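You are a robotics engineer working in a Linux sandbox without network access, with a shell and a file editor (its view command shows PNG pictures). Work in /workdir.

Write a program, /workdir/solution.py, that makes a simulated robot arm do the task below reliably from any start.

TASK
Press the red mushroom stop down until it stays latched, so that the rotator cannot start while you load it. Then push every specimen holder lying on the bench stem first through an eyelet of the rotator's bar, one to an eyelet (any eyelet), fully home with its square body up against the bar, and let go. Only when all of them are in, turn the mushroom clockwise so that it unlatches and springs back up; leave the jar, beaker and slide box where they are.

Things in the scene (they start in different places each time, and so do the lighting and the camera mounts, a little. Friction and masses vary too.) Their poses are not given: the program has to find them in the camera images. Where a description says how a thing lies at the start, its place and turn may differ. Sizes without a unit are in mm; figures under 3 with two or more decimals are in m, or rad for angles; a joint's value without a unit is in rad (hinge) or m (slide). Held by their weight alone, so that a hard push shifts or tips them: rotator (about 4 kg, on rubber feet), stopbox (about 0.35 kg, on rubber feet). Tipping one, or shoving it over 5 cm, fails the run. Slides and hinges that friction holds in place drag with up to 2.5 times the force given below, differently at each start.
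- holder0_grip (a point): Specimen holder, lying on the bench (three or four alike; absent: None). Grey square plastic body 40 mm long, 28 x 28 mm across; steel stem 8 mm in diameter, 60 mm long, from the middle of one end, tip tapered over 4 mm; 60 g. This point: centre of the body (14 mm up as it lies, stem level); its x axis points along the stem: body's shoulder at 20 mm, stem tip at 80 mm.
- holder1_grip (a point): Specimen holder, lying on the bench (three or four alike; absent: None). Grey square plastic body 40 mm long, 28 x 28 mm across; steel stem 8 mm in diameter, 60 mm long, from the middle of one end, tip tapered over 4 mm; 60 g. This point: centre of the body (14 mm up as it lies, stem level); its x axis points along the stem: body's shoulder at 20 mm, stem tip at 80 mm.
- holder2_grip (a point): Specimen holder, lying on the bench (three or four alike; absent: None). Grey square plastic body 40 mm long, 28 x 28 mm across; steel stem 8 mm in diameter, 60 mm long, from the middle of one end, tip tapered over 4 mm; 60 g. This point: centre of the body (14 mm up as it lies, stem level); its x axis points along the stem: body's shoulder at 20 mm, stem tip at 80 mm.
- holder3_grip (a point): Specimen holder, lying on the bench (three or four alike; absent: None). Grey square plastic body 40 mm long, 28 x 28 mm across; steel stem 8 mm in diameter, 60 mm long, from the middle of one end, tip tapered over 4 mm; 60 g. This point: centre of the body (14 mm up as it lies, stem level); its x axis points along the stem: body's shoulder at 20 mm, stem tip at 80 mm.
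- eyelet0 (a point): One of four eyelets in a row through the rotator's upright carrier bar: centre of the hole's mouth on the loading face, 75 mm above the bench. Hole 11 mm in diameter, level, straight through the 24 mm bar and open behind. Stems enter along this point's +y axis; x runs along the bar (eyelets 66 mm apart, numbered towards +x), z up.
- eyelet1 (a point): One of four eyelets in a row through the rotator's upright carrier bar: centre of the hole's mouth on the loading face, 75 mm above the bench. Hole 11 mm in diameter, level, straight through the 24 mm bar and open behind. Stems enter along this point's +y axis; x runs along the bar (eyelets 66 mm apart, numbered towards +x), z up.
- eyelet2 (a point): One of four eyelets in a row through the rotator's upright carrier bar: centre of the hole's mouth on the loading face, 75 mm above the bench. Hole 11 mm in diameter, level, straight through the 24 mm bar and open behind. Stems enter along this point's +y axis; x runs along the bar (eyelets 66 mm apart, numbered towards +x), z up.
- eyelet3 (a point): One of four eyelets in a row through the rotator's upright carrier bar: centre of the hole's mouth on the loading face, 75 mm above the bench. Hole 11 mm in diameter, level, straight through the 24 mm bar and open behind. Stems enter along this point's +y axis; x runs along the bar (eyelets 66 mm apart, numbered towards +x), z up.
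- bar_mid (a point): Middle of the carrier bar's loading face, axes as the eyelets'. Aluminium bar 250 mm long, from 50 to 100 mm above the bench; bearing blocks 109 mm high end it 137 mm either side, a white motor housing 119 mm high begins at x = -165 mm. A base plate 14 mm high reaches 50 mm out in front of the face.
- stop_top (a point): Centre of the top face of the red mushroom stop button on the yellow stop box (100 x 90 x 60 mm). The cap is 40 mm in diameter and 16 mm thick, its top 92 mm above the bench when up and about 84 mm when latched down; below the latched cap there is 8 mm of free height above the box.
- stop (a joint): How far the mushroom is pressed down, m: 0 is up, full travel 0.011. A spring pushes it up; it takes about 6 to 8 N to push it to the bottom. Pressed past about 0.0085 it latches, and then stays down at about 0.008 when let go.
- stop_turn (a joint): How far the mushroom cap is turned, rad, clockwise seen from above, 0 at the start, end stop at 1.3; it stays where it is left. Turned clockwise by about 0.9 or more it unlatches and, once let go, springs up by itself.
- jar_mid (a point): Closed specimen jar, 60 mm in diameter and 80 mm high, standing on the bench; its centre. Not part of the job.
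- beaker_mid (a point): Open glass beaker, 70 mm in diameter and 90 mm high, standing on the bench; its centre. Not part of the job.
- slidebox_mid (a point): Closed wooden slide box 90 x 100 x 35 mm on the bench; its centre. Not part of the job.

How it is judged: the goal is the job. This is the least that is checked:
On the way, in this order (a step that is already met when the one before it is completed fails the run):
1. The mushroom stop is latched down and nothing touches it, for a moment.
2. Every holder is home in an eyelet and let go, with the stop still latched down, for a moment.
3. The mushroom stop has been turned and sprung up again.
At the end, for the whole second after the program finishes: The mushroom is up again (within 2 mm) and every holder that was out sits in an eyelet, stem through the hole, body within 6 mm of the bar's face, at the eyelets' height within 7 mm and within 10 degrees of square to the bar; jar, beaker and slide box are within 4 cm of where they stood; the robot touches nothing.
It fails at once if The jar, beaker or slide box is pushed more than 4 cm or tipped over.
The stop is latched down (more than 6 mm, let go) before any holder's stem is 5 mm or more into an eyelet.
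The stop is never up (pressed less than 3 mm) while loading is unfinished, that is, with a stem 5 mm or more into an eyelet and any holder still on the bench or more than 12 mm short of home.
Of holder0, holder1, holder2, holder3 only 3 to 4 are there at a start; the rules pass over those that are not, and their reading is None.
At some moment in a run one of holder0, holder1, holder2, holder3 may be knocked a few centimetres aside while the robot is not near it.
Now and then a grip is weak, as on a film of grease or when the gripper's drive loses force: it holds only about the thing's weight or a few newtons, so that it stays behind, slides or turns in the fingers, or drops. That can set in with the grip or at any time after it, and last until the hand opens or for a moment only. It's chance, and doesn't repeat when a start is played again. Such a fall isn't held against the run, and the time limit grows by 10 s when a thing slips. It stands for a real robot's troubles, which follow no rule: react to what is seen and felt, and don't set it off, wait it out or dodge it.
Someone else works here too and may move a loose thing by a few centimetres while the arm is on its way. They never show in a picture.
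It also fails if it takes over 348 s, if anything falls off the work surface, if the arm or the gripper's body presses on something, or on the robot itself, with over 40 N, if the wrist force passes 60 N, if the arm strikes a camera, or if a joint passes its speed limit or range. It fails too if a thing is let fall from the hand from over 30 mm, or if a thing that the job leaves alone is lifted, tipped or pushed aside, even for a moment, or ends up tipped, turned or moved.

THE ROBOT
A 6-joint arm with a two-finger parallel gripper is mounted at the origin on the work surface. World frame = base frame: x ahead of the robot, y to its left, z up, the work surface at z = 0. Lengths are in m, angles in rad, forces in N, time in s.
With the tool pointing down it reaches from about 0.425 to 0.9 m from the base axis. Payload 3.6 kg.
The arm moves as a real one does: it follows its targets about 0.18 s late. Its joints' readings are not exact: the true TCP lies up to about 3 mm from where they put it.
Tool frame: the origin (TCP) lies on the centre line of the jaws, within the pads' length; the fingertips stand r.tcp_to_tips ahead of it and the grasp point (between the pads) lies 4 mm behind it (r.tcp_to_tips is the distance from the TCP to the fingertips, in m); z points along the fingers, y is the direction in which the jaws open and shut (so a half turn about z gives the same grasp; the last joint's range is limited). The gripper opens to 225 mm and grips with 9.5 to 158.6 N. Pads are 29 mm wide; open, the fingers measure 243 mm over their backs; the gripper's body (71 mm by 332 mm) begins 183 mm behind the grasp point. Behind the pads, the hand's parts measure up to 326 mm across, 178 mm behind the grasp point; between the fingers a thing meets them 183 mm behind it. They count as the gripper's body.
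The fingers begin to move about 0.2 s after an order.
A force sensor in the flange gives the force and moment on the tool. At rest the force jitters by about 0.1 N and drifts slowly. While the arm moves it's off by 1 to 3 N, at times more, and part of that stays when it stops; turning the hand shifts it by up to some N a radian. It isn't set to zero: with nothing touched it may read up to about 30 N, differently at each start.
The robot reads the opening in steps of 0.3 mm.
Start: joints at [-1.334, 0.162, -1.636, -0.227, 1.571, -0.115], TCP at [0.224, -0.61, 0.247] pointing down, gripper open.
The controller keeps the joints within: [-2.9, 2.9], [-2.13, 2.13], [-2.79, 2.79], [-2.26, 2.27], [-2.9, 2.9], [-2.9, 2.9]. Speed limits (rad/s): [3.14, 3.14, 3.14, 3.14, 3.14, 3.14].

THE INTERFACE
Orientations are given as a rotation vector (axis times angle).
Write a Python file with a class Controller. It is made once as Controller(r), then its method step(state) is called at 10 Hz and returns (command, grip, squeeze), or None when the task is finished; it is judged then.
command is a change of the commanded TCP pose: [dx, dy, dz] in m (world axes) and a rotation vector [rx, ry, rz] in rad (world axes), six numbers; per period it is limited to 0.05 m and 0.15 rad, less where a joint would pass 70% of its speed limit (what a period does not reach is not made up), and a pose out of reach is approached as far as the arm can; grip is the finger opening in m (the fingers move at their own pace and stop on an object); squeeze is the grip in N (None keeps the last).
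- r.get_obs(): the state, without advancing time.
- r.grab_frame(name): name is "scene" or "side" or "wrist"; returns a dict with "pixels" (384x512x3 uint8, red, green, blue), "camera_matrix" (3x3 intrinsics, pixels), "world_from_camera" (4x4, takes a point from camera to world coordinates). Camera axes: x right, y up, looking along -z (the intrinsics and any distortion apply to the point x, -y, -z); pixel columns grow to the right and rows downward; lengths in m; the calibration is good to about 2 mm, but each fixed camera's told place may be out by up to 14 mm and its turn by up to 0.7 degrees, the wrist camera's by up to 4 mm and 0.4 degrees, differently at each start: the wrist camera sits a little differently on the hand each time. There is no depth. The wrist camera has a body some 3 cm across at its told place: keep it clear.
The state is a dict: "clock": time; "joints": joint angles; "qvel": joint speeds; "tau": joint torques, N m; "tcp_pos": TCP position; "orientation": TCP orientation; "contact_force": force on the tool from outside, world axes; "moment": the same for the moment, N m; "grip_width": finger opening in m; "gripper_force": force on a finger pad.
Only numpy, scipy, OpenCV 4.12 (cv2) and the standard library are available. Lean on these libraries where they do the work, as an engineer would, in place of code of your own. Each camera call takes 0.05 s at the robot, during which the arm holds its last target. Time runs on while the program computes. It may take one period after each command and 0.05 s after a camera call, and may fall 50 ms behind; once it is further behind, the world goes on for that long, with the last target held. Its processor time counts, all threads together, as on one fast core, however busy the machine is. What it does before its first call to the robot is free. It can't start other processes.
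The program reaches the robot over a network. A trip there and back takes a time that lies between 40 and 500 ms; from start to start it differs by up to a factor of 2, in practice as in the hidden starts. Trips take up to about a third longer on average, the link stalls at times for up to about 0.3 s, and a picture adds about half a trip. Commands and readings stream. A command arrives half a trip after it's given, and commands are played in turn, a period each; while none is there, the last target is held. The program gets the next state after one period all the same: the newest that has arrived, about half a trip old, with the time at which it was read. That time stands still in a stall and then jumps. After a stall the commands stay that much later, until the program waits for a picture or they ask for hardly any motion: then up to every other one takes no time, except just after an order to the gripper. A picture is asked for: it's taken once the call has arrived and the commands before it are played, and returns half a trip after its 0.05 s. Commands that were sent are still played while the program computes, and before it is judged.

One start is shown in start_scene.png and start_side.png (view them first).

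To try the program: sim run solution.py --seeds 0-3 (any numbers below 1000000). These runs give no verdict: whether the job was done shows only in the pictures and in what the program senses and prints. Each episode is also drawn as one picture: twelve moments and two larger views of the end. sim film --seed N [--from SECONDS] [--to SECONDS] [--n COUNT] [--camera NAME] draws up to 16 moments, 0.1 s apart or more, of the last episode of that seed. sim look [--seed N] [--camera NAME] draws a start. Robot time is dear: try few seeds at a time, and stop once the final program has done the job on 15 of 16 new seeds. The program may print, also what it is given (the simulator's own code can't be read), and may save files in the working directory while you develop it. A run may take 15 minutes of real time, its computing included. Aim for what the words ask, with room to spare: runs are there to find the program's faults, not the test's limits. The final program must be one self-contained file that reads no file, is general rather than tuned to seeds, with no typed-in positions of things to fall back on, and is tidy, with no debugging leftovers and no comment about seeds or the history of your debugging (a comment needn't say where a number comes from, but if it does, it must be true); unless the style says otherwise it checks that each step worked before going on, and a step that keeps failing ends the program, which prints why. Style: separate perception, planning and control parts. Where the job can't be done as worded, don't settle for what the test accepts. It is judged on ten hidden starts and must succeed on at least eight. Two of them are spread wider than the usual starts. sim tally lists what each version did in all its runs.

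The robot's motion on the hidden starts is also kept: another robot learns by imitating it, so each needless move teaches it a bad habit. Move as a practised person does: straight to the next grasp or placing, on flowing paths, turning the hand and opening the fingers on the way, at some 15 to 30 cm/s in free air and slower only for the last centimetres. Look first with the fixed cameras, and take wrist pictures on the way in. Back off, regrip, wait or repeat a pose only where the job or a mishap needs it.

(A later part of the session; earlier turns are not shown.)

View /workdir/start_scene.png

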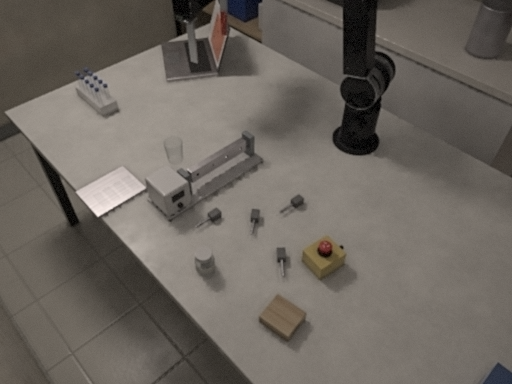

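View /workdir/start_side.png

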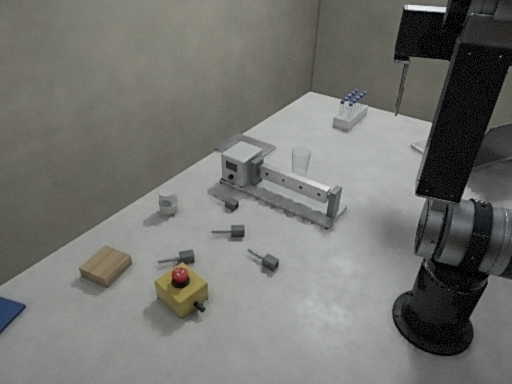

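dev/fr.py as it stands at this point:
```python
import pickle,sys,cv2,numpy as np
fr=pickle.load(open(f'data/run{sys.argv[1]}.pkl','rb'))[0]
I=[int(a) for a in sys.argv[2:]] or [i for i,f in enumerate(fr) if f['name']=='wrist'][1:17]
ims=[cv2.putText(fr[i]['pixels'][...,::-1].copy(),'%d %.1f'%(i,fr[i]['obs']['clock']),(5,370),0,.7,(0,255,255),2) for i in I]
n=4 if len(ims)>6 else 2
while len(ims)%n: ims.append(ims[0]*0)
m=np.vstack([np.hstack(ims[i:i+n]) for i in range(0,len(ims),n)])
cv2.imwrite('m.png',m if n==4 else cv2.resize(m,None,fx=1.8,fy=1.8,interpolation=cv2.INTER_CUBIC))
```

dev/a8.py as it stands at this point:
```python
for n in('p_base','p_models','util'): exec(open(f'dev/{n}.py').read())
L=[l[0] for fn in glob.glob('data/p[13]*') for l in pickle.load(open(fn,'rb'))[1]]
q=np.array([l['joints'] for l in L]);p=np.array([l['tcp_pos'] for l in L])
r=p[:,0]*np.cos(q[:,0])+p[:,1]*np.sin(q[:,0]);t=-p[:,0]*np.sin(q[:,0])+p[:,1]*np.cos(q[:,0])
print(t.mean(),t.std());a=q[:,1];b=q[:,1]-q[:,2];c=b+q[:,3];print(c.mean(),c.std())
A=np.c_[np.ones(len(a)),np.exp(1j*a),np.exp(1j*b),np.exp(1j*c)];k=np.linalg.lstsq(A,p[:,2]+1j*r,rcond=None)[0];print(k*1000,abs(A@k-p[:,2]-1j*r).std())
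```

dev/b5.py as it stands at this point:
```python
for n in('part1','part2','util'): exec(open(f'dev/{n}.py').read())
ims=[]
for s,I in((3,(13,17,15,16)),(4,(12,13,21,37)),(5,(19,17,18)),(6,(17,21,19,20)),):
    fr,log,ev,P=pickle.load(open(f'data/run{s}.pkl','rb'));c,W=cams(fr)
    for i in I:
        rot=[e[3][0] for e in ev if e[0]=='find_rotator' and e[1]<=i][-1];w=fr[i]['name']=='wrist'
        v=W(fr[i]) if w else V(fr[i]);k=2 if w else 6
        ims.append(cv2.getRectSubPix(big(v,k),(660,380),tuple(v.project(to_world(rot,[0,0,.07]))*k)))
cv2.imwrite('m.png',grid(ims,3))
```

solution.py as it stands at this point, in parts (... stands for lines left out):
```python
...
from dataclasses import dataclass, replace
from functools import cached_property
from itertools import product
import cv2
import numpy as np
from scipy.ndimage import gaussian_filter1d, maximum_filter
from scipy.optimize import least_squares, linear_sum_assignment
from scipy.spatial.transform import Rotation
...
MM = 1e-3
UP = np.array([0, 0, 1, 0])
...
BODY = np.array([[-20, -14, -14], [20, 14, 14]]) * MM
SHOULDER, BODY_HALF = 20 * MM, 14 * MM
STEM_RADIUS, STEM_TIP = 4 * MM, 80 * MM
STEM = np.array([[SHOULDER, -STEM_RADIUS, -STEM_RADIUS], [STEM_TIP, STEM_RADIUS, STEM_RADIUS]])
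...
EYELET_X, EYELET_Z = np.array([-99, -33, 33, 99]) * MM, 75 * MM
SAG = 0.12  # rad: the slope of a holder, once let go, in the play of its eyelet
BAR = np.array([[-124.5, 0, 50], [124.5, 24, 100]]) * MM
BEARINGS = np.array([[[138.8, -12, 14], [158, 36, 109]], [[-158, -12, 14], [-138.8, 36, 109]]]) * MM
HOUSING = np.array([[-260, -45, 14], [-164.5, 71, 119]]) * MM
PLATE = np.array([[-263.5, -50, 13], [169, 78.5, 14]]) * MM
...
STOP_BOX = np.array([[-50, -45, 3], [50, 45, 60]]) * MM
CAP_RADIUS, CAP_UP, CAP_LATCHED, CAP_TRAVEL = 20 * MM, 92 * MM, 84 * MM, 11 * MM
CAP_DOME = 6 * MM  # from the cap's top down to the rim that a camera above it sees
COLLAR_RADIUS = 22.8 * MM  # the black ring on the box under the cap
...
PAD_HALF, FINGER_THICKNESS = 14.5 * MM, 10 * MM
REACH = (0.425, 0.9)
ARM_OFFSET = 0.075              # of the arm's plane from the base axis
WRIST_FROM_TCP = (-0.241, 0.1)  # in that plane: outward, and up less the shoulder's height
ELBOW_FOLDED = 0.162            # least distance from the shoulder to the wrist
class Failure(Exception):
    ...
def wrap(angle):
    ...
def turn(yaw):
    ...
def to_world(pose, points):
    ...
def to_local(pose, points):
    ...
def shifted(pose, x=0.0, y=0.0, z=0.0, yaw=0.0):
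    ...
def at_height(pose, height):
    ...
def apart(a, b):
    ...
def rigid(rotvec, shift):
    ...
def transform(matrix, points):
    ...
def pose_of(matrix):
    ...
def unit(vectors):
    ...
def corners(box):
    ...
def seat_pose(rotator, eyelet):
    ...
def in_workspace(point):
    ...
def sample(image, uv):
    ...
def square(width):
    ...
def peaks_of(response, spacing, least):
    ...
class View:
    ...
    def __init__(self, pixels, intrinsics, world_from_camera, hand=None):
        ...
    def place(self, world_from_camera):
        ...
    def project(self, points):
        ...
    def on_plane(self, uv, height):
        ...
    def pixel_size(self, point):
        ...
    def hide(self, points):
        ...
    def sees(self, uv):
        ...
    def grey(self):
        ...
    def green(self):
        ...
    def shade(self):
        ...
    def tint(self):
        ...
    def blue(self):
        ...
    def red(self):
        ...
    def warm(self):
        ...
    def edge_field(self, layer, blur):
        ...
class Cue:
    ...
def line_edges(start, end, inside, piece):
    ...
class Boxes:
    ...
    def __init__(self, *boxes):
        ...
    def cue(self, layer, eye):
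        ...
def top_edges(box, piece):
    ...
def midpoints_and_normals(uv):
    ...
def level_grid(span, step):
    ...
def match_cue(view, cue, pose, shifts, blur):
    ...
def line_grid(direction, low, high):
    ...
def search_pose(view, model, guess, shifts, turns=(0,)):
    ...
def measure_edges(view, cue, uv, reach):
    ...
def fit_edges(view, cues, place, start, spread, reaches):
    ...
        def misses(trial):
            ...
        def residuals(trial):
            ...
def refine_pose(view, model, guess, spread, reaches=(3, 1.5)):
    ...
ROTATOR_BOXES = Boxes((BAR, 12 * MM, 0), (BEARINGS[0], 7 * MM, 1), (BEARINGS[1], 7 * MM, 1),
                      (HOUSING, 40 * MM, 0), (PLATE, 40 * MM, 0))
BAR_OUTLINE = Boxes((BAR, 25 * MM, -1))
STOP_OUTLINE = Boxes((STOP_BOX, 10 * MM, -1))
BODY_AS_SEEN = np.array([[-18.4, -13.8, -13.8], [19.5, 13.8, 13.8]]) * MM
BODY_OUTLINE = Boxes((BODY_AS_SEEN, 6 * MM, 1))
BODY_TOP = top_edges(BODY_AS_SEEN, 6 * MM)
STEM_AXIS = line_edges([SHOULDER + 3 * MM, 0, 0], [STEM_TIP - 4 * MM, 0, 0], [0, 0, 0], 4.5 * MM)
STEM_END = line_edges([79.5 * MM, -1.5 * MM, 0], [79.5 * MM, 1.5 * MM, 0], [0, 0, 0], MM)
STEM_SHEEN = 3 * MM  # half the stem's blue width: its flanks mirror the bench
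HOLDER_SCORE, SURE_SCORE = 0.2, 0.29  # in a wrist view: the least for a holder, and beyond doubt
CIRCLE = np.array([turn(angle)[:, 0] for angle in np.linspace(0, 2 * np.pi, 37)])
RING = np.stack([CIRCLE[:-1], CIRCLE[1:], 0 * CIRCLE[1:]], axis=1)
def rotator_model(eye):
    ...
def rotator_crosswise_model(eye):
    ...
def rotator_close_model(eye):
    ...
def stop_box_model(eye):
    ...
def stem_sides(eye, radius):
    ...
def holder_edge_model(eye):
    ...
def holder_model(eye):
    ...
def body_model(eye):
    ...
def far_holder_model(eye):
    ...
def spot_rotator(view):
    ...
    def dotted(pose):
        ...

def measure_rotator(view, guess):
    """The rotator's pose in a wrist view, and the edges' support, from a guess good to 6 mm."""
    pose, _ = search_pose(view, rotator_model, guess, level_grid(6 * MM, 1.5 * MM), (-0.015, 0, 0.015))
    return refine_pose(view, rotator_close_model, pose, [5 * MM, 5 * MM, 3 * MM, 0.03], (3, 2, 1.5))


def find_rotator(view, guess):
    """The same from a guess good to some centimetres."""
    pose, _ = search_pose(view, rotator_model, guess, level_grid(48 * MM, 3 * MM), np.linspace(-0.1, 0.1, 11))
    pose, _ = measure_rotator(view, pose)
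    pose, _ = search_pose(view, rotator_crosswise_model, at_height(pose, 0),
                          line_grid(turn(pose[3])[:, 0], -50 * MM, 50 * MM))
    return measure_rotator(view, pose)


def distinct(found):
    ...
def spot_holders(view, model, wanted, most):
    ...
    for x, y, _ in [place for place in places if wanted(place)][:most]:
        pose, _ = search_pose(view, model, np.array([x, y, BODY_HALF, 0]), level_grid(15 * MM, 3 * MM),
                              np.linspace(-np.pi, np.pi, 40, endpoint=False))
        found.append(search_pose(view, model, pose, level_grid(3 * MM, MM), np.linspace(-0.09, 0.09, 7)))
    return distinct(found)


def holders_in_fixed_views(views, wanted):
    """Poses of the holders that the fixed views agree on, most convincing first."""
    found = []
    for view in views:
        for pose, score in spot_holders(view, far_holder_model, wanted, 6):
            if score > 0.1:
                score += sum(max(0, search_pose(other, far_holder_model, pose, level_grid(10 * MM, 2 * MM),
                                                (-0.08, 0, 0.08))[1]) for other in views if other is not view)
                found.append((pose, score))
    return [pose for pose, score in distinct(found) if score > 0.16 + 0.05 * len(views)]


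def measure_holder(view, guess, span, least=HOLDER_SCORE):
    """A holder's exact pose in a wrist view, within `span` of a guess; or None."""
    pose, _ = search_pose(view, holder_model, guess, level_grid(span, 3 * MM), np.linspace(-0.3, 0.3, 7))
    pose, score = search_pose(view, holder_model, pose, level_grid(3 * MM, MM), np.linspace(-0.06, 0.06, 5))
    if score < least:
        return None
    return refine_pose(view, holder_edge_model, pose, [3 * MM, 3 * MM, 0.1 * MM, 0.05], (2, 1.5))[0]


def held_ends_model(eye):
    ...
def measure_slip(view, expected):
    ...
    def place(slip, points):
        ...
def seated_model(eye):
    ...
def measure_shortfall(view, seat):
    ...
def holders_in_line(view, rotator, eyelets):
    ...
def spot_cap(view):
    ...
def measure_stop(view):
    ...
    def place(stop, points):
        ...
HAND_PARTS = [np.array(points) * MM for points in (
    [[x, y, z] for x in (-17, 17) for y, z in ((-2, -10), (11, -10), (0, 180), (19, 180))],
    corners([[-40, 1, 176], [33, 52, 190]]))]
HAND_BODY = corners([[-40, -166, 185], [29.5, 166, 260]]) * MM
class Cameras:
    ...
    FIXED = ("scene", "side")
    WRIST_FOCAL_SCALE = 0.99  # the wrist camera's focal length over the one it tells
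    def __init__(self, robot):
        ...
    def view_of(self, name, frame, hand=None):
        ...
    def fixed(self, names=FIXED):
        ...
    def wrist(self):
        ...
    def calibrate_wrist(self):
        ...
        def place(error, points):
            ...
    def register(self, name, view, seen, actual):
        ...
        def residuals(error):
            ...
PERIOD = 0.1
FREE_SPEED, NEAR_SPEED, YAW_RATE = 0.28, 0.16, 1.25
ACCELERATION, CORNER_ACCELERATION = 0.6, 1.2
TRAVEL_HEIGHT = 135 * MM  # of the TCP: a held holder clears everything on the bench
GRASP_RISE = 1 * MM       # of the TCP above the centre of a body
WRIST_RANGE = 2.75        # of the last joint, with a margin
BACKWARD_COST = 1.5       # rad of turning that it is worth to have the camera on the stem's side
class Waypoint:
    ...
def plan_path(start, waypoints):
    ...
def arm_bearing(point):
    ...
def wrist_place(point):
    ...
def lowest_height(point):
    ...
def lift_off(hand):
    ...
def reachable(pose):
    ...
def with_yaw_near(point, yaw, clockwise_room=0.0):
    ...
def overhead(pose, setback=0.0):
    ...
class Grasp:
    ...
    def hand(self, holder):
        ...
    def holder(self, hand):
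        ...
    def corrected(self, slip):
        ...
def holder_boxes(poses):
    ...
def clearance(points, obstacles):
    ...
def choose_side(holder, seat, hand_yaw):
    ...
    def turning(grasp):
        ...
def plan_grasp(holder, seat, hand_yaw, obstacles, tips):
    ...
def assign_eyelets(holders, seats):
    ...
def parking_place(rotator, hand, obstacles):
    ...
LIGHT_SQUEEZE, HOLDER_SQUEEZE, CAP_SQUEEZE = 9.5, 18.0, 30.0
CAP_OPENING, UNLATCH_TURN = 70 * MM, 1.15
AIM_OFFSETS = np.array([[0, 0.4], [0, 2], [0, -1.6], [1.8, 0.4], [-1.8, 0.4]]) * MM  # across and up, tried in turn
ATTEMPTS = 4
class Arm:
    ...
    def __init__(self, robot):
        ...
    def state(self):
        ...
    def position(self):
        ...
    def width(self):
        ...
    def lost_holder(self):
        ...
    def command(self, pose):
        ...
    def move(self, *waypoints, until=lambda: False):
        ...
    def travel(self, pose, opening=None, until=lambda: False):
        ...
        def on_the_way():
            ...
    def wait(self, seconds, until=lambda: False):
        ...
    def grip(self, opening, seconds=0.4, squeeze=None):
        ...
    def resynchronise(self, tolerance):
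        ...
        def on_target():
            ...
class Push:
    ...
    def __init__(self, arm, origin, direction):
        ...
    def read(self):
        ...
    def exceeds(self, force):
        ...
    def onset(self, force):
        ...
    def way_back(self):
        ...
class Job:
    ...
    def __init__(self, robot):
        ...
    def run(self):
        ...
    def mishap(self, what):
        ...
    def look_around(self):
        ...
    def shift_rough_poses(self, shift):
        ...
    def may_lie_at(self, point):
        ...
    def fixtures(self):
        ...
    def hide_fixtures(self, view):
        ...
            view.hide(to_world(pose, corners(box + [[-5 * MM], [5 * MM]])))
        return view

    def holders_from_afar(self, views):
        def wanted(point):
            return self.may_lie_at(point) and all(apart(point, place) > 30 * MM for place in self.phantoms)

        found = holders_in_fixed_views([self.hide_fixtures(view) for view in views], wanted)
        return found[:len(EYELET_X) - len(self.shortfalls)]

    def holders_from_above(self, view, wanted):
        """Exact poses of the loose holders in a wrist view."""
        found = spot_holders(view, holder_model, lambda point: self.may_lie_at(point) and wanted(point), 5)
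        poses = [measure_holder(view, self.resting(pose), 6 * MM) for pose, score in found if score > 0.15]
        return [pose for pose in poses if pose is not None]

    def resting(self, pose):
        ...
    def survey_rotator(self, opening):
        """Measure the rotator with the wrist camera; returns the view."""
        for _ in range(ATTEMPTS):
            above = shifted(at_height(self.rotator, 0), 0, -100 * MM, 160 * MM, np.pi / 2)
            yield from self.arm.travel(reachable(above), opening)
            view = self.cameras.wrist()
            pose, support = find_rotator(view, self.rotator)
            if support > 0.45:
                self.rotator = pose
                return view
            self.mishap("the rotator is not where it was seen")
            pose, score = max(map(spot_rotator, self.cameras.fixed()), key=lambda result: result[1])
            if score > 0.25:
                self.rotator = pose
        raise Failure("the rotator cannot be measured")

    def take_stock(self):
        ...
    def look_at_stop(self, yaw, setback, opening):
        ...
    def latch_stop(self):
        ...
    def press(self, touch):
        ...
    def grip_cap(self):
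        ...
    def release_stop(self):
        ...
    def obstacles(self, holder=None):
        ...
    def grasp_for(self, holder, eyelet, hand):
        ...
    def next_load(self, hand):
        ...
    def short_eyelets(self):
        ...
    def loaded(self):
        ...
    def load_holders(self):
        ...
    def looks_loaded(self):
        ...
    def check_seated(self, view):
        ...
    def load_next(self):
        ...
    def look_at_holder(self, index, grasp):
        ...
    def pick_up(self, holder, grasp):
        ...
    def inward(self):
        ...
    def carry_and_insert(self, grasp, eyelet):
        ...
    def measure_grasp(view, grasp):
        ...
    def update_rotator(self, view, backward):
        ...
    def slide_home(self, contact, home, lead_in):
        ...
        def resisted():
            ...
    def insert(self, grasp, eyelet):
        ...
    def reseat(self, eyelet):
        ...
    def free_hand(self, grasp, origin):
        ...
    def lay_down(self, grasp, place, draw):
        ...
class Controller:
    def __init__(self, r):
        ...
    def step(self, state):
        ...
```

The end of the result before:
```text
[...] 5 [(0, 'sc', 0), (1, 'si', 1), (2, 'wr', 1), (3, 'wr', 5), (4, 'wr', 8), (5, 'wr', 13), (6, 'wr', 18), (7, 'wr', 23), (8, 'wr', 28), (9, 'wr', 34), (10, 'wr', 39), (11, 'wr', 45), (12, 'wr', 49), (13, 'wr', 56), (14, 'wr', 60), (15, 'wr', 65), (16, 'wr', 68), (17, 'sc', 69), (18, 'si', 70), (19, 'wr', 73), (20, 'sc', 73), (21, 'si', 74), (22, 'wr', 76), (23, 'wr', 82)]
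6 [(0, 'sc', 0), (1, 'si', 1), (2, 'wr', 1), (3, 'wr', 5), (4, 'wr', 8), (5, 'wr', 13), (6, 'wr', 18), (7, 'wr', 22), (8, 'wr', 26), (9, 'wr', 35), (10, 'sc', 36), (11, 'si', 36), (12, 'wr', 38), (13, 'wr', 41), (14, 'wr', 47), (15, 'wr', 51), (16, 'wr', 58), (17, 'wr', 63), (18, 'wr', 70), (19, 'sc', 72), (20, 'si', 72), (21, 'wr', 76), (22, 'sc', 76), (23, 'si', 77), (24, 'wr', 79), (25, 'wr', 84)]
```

```bash
cd /workdir && python3 dev/b5.py
```

View /workdir/m.png

View /workdir/pics/film_42_6.png

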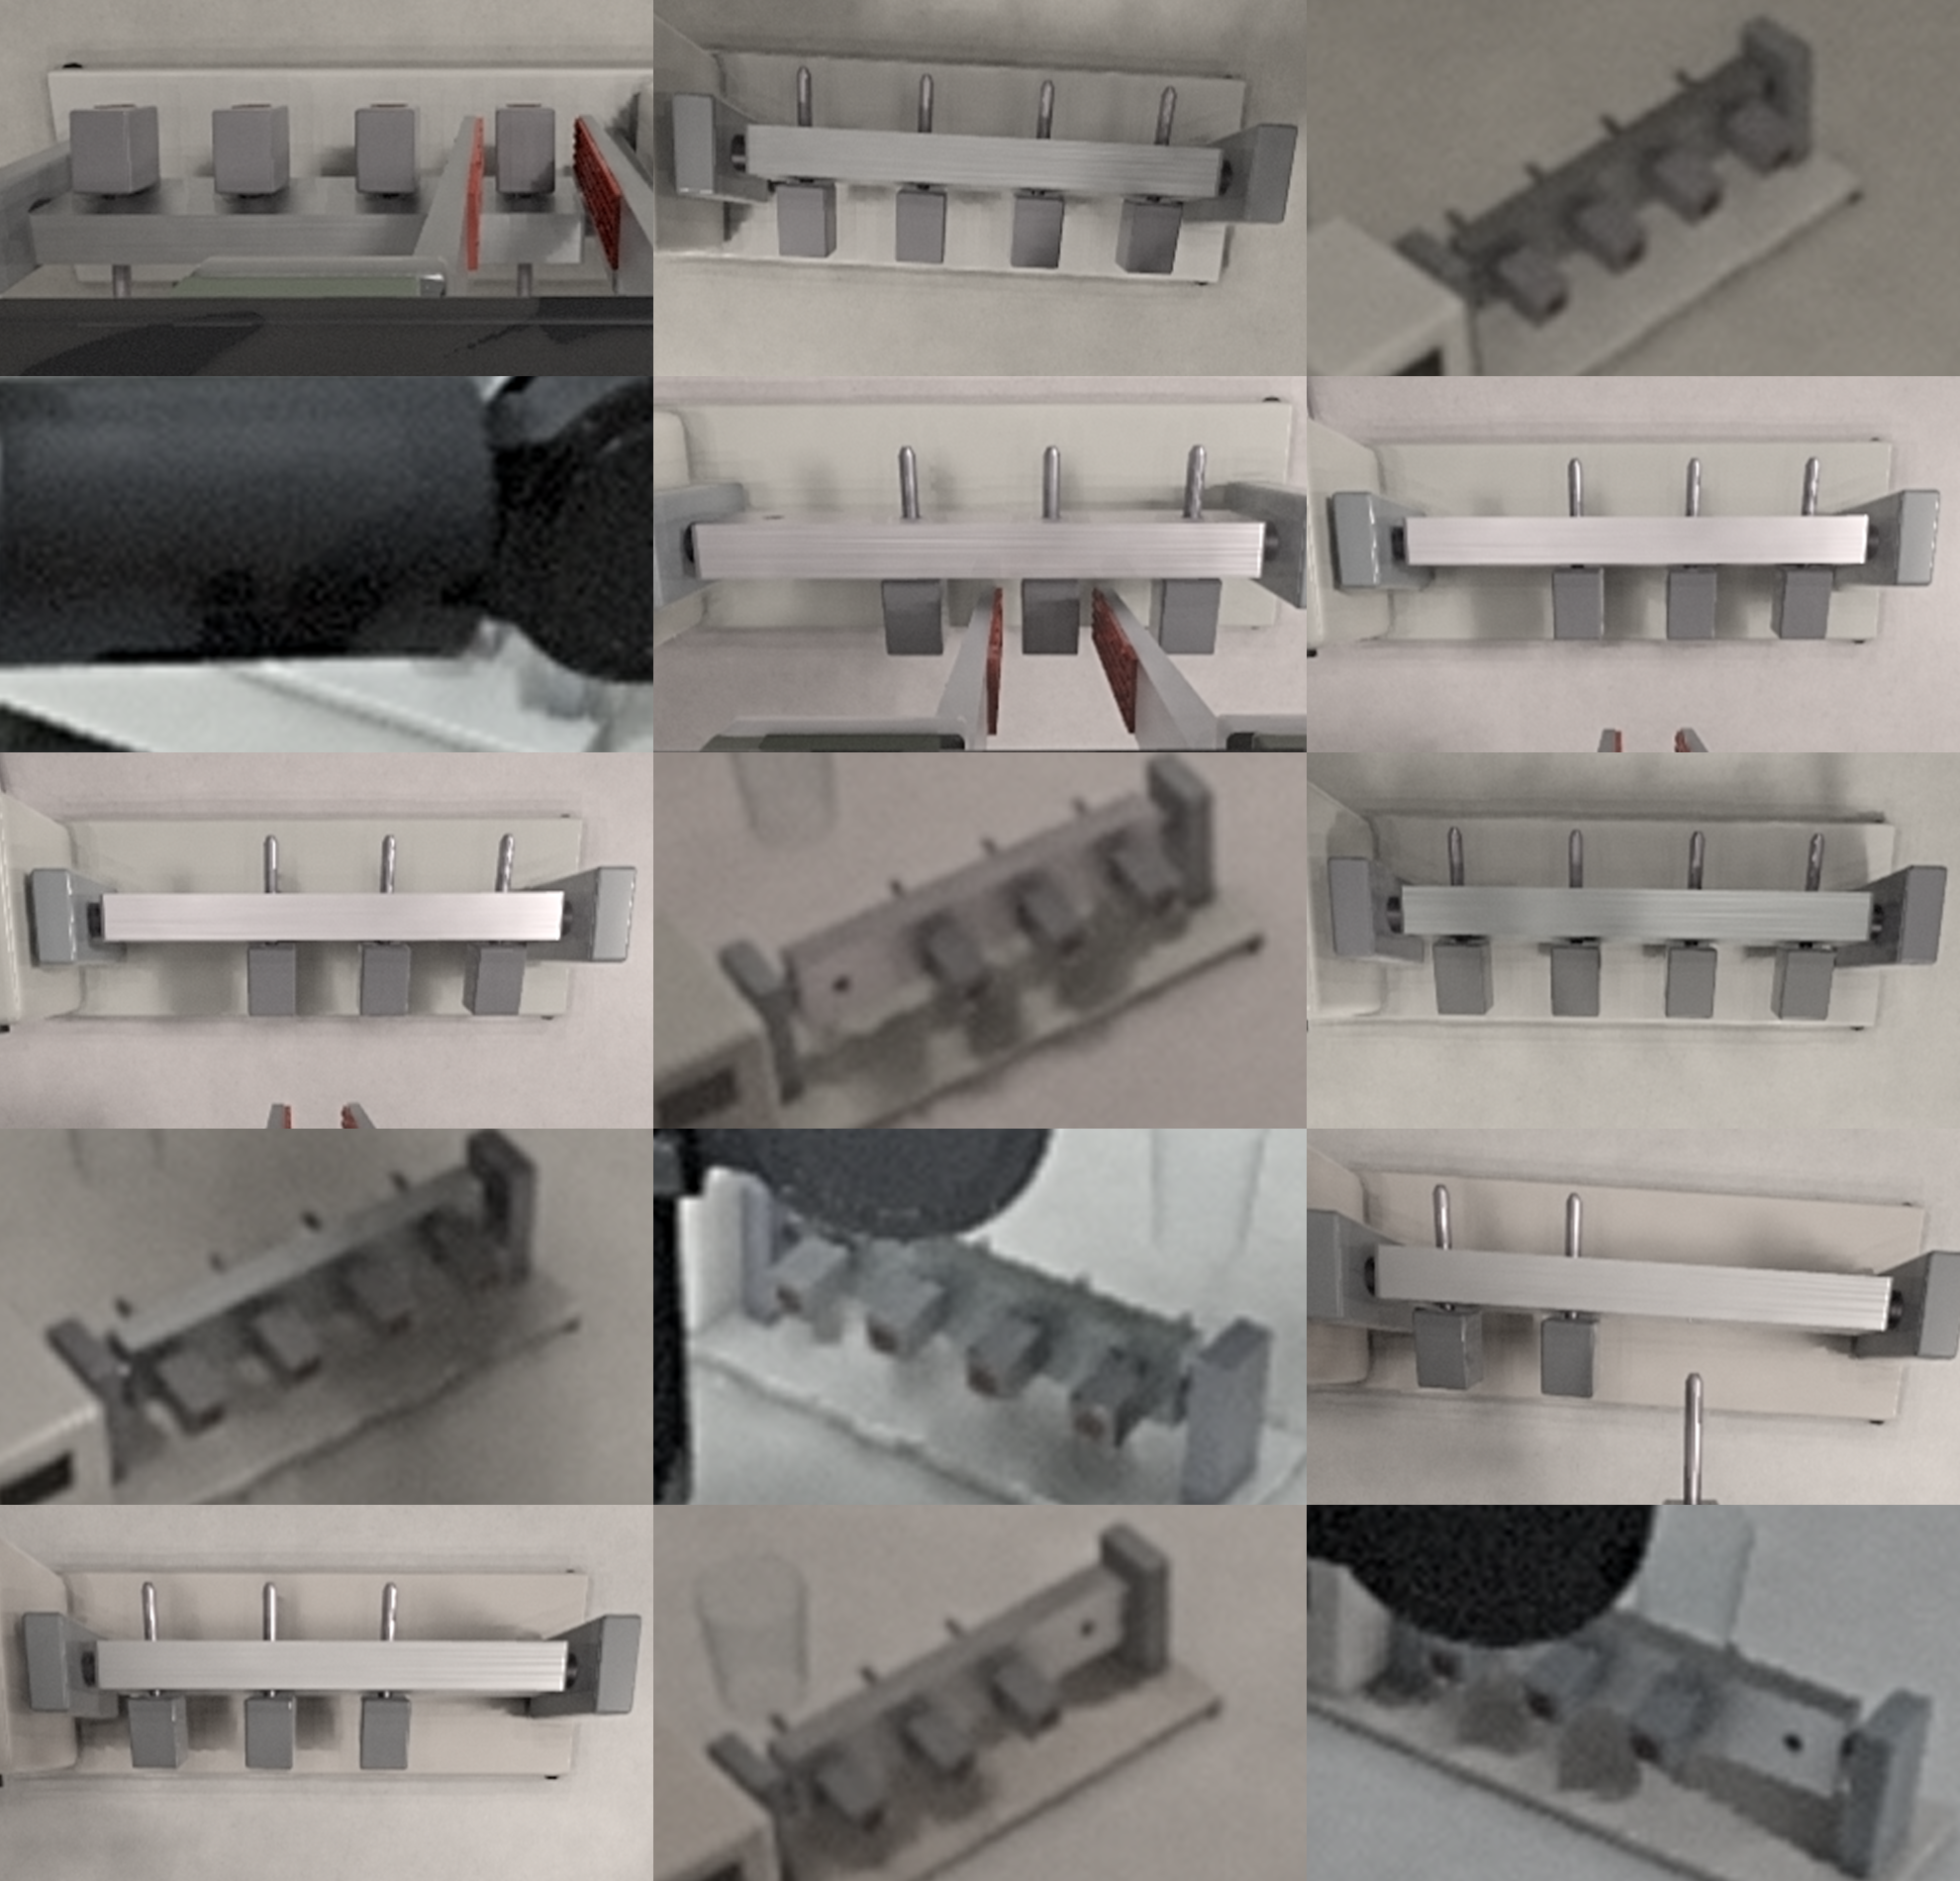

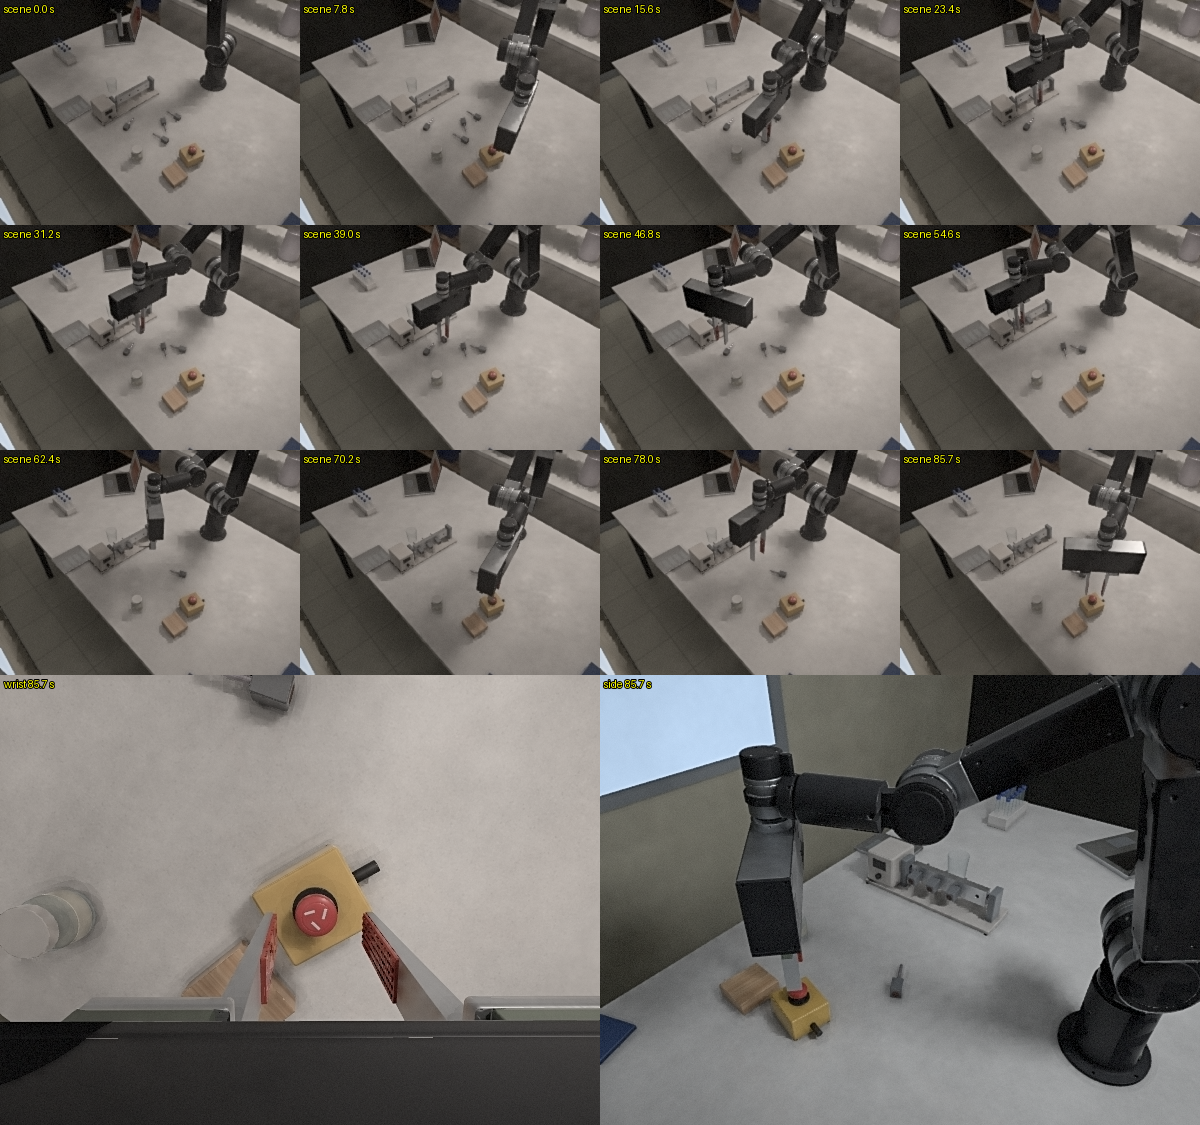

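```bash
cd /workdir && cat > dev/c1.py <<'E'
for n in('part1','part2','util'): exec(open(f'dev/{n}.py').read())
np.set_printoptions(precision=0)
for s in (2,3,4,5,6):
    fr,log,ev,P=pickle.load(open(f'data/run{s}.pkl','rb'))
    for n,i,a,o in ev:
        if n=='holders_in_fixed_views': print(s,i,[p*[1000,1000,1000,57] for p in o])
        if n=='measure_holder' and s==6: print('   ',i,a[0]*[1000,1000,1000,57],None if o is None else o*[1000,1000,1000,57])
        if n=='find_rotator': print('   rot',i,o[0]*1000)
E
python3 dev/c1.py; python3 dev/fr.py 6 0 1 19 20 22 23
python3 -c "
import cv2,numpy as np
cv2.imwrite('m2.png',np.vstack([cv2.imread(f'pics/film_42_{s}.png')[450:] for s in (3,4,5)]))"
```

View /workdir/m.png

View /workdir/m2.png

```text
2 2 [array([503.,  45.,  14.,  38.]), array([425., 278.,  14.,   7.]), array([572., 152.,  14., -38.]), array([424., 107.,  14.,  25.])]
   rot 3 [ 533. -230.   -2. 2990.]
   rot 10 [ 532. -234.   -2. 2993.]
2 12 [array([ 594.,  -81.,   14., -100.]), array([563., 137.,  14., -38.]), array([419.,  93.,  14.,  20.])]
   rot 21 [ 532. -234.   -2. 2992.]
2 23 []
   rot 24 [ 532. -233.   -2. 2992.]
2 26 []
3 2 [array([506., 152.,  14.,  39.]), array([ 578.,   91.,   14., -174.]), array([691., 226.,  14., -63.]), array([ 460., -102.,   14.,  -30.])]
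   rot 3 [  451.  -310.    -2. -3072.]
   rot 17 [  452.  -310.    -2. -3073.]
3 19 []
4 2 [array([554., 173.,  14.,  29.]), array([559., 248.,  14.,  43.]), array([578.,  41.,  14., 102.])]
   rot 3 [ 567. -215.   -1. 2986.]
   rot 11 [ 565. -225.   -2. 3006.]
   rot 13 [ 565. -225.   -1. 3005.]
4 15 []
   rot 21 [ 565. -225.   -1. 3004.]
4 23 []
4 35 []
4 38 []
5 2 [array([682.,  43.,  14.,  -7.]), array([ 436.,  279.,   14., -147.]), array([584., -40.,  14., -22.]), array([444., -75.,  14.,  63.])]
   rot 3 [ 536. -181.   -2. 3077.]
   rot 19 [ 537. -182.   -2. 3077.]
5 21 []
6 2 [array([613., 140.,  14., -77.]), array([ 712.,  -77.,   14., -158.]), array([434.,  70.,  14., -81.]), array([516.,  38.,  14.,  61.])]
   rot 3 [ 523. -220.   -1. 3117.]
    5 [603. 153.  12. -77.] [598. 140.  12. -76.]
    6 [598. 140.  12. -76.] [590. 139.  12. -76.]
   rot 8 [ 523. -231.   -2. 3122.]
   rot 9 [ 523. -242.   -2. 3129.]
    9 [560. -82.  12. -91.] [561. -80.  12. -92.]
    9 [ 699.  -74.   12. -159.] [ 699.  -74.   12. -159.]
    9 [509.  32.  12.  54.] [509.  32.  12.  52.]
    9 [ 549. -145.   12.   91.] None
6 11 [array([565., -71.,  14., -93.]), array([440., 145.,  14., -63.]), array([ 703.,  -64.,   14., -158.]), array([510.,  54.,  14.,  59.])]
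    12 [561. -80.  12. -92.] [562. -82.  12. -93.]
    14 [ 699.  -74.   12. -159.] [ 699.  -77.   12. -158.]
    16 [509.  32.  12.  52.] [507.  36.  12.  60.]
   rot 21 [ 523. -242.   -1. 3130.]
6 23 [array([441., 144.,  14., -63.])]
```

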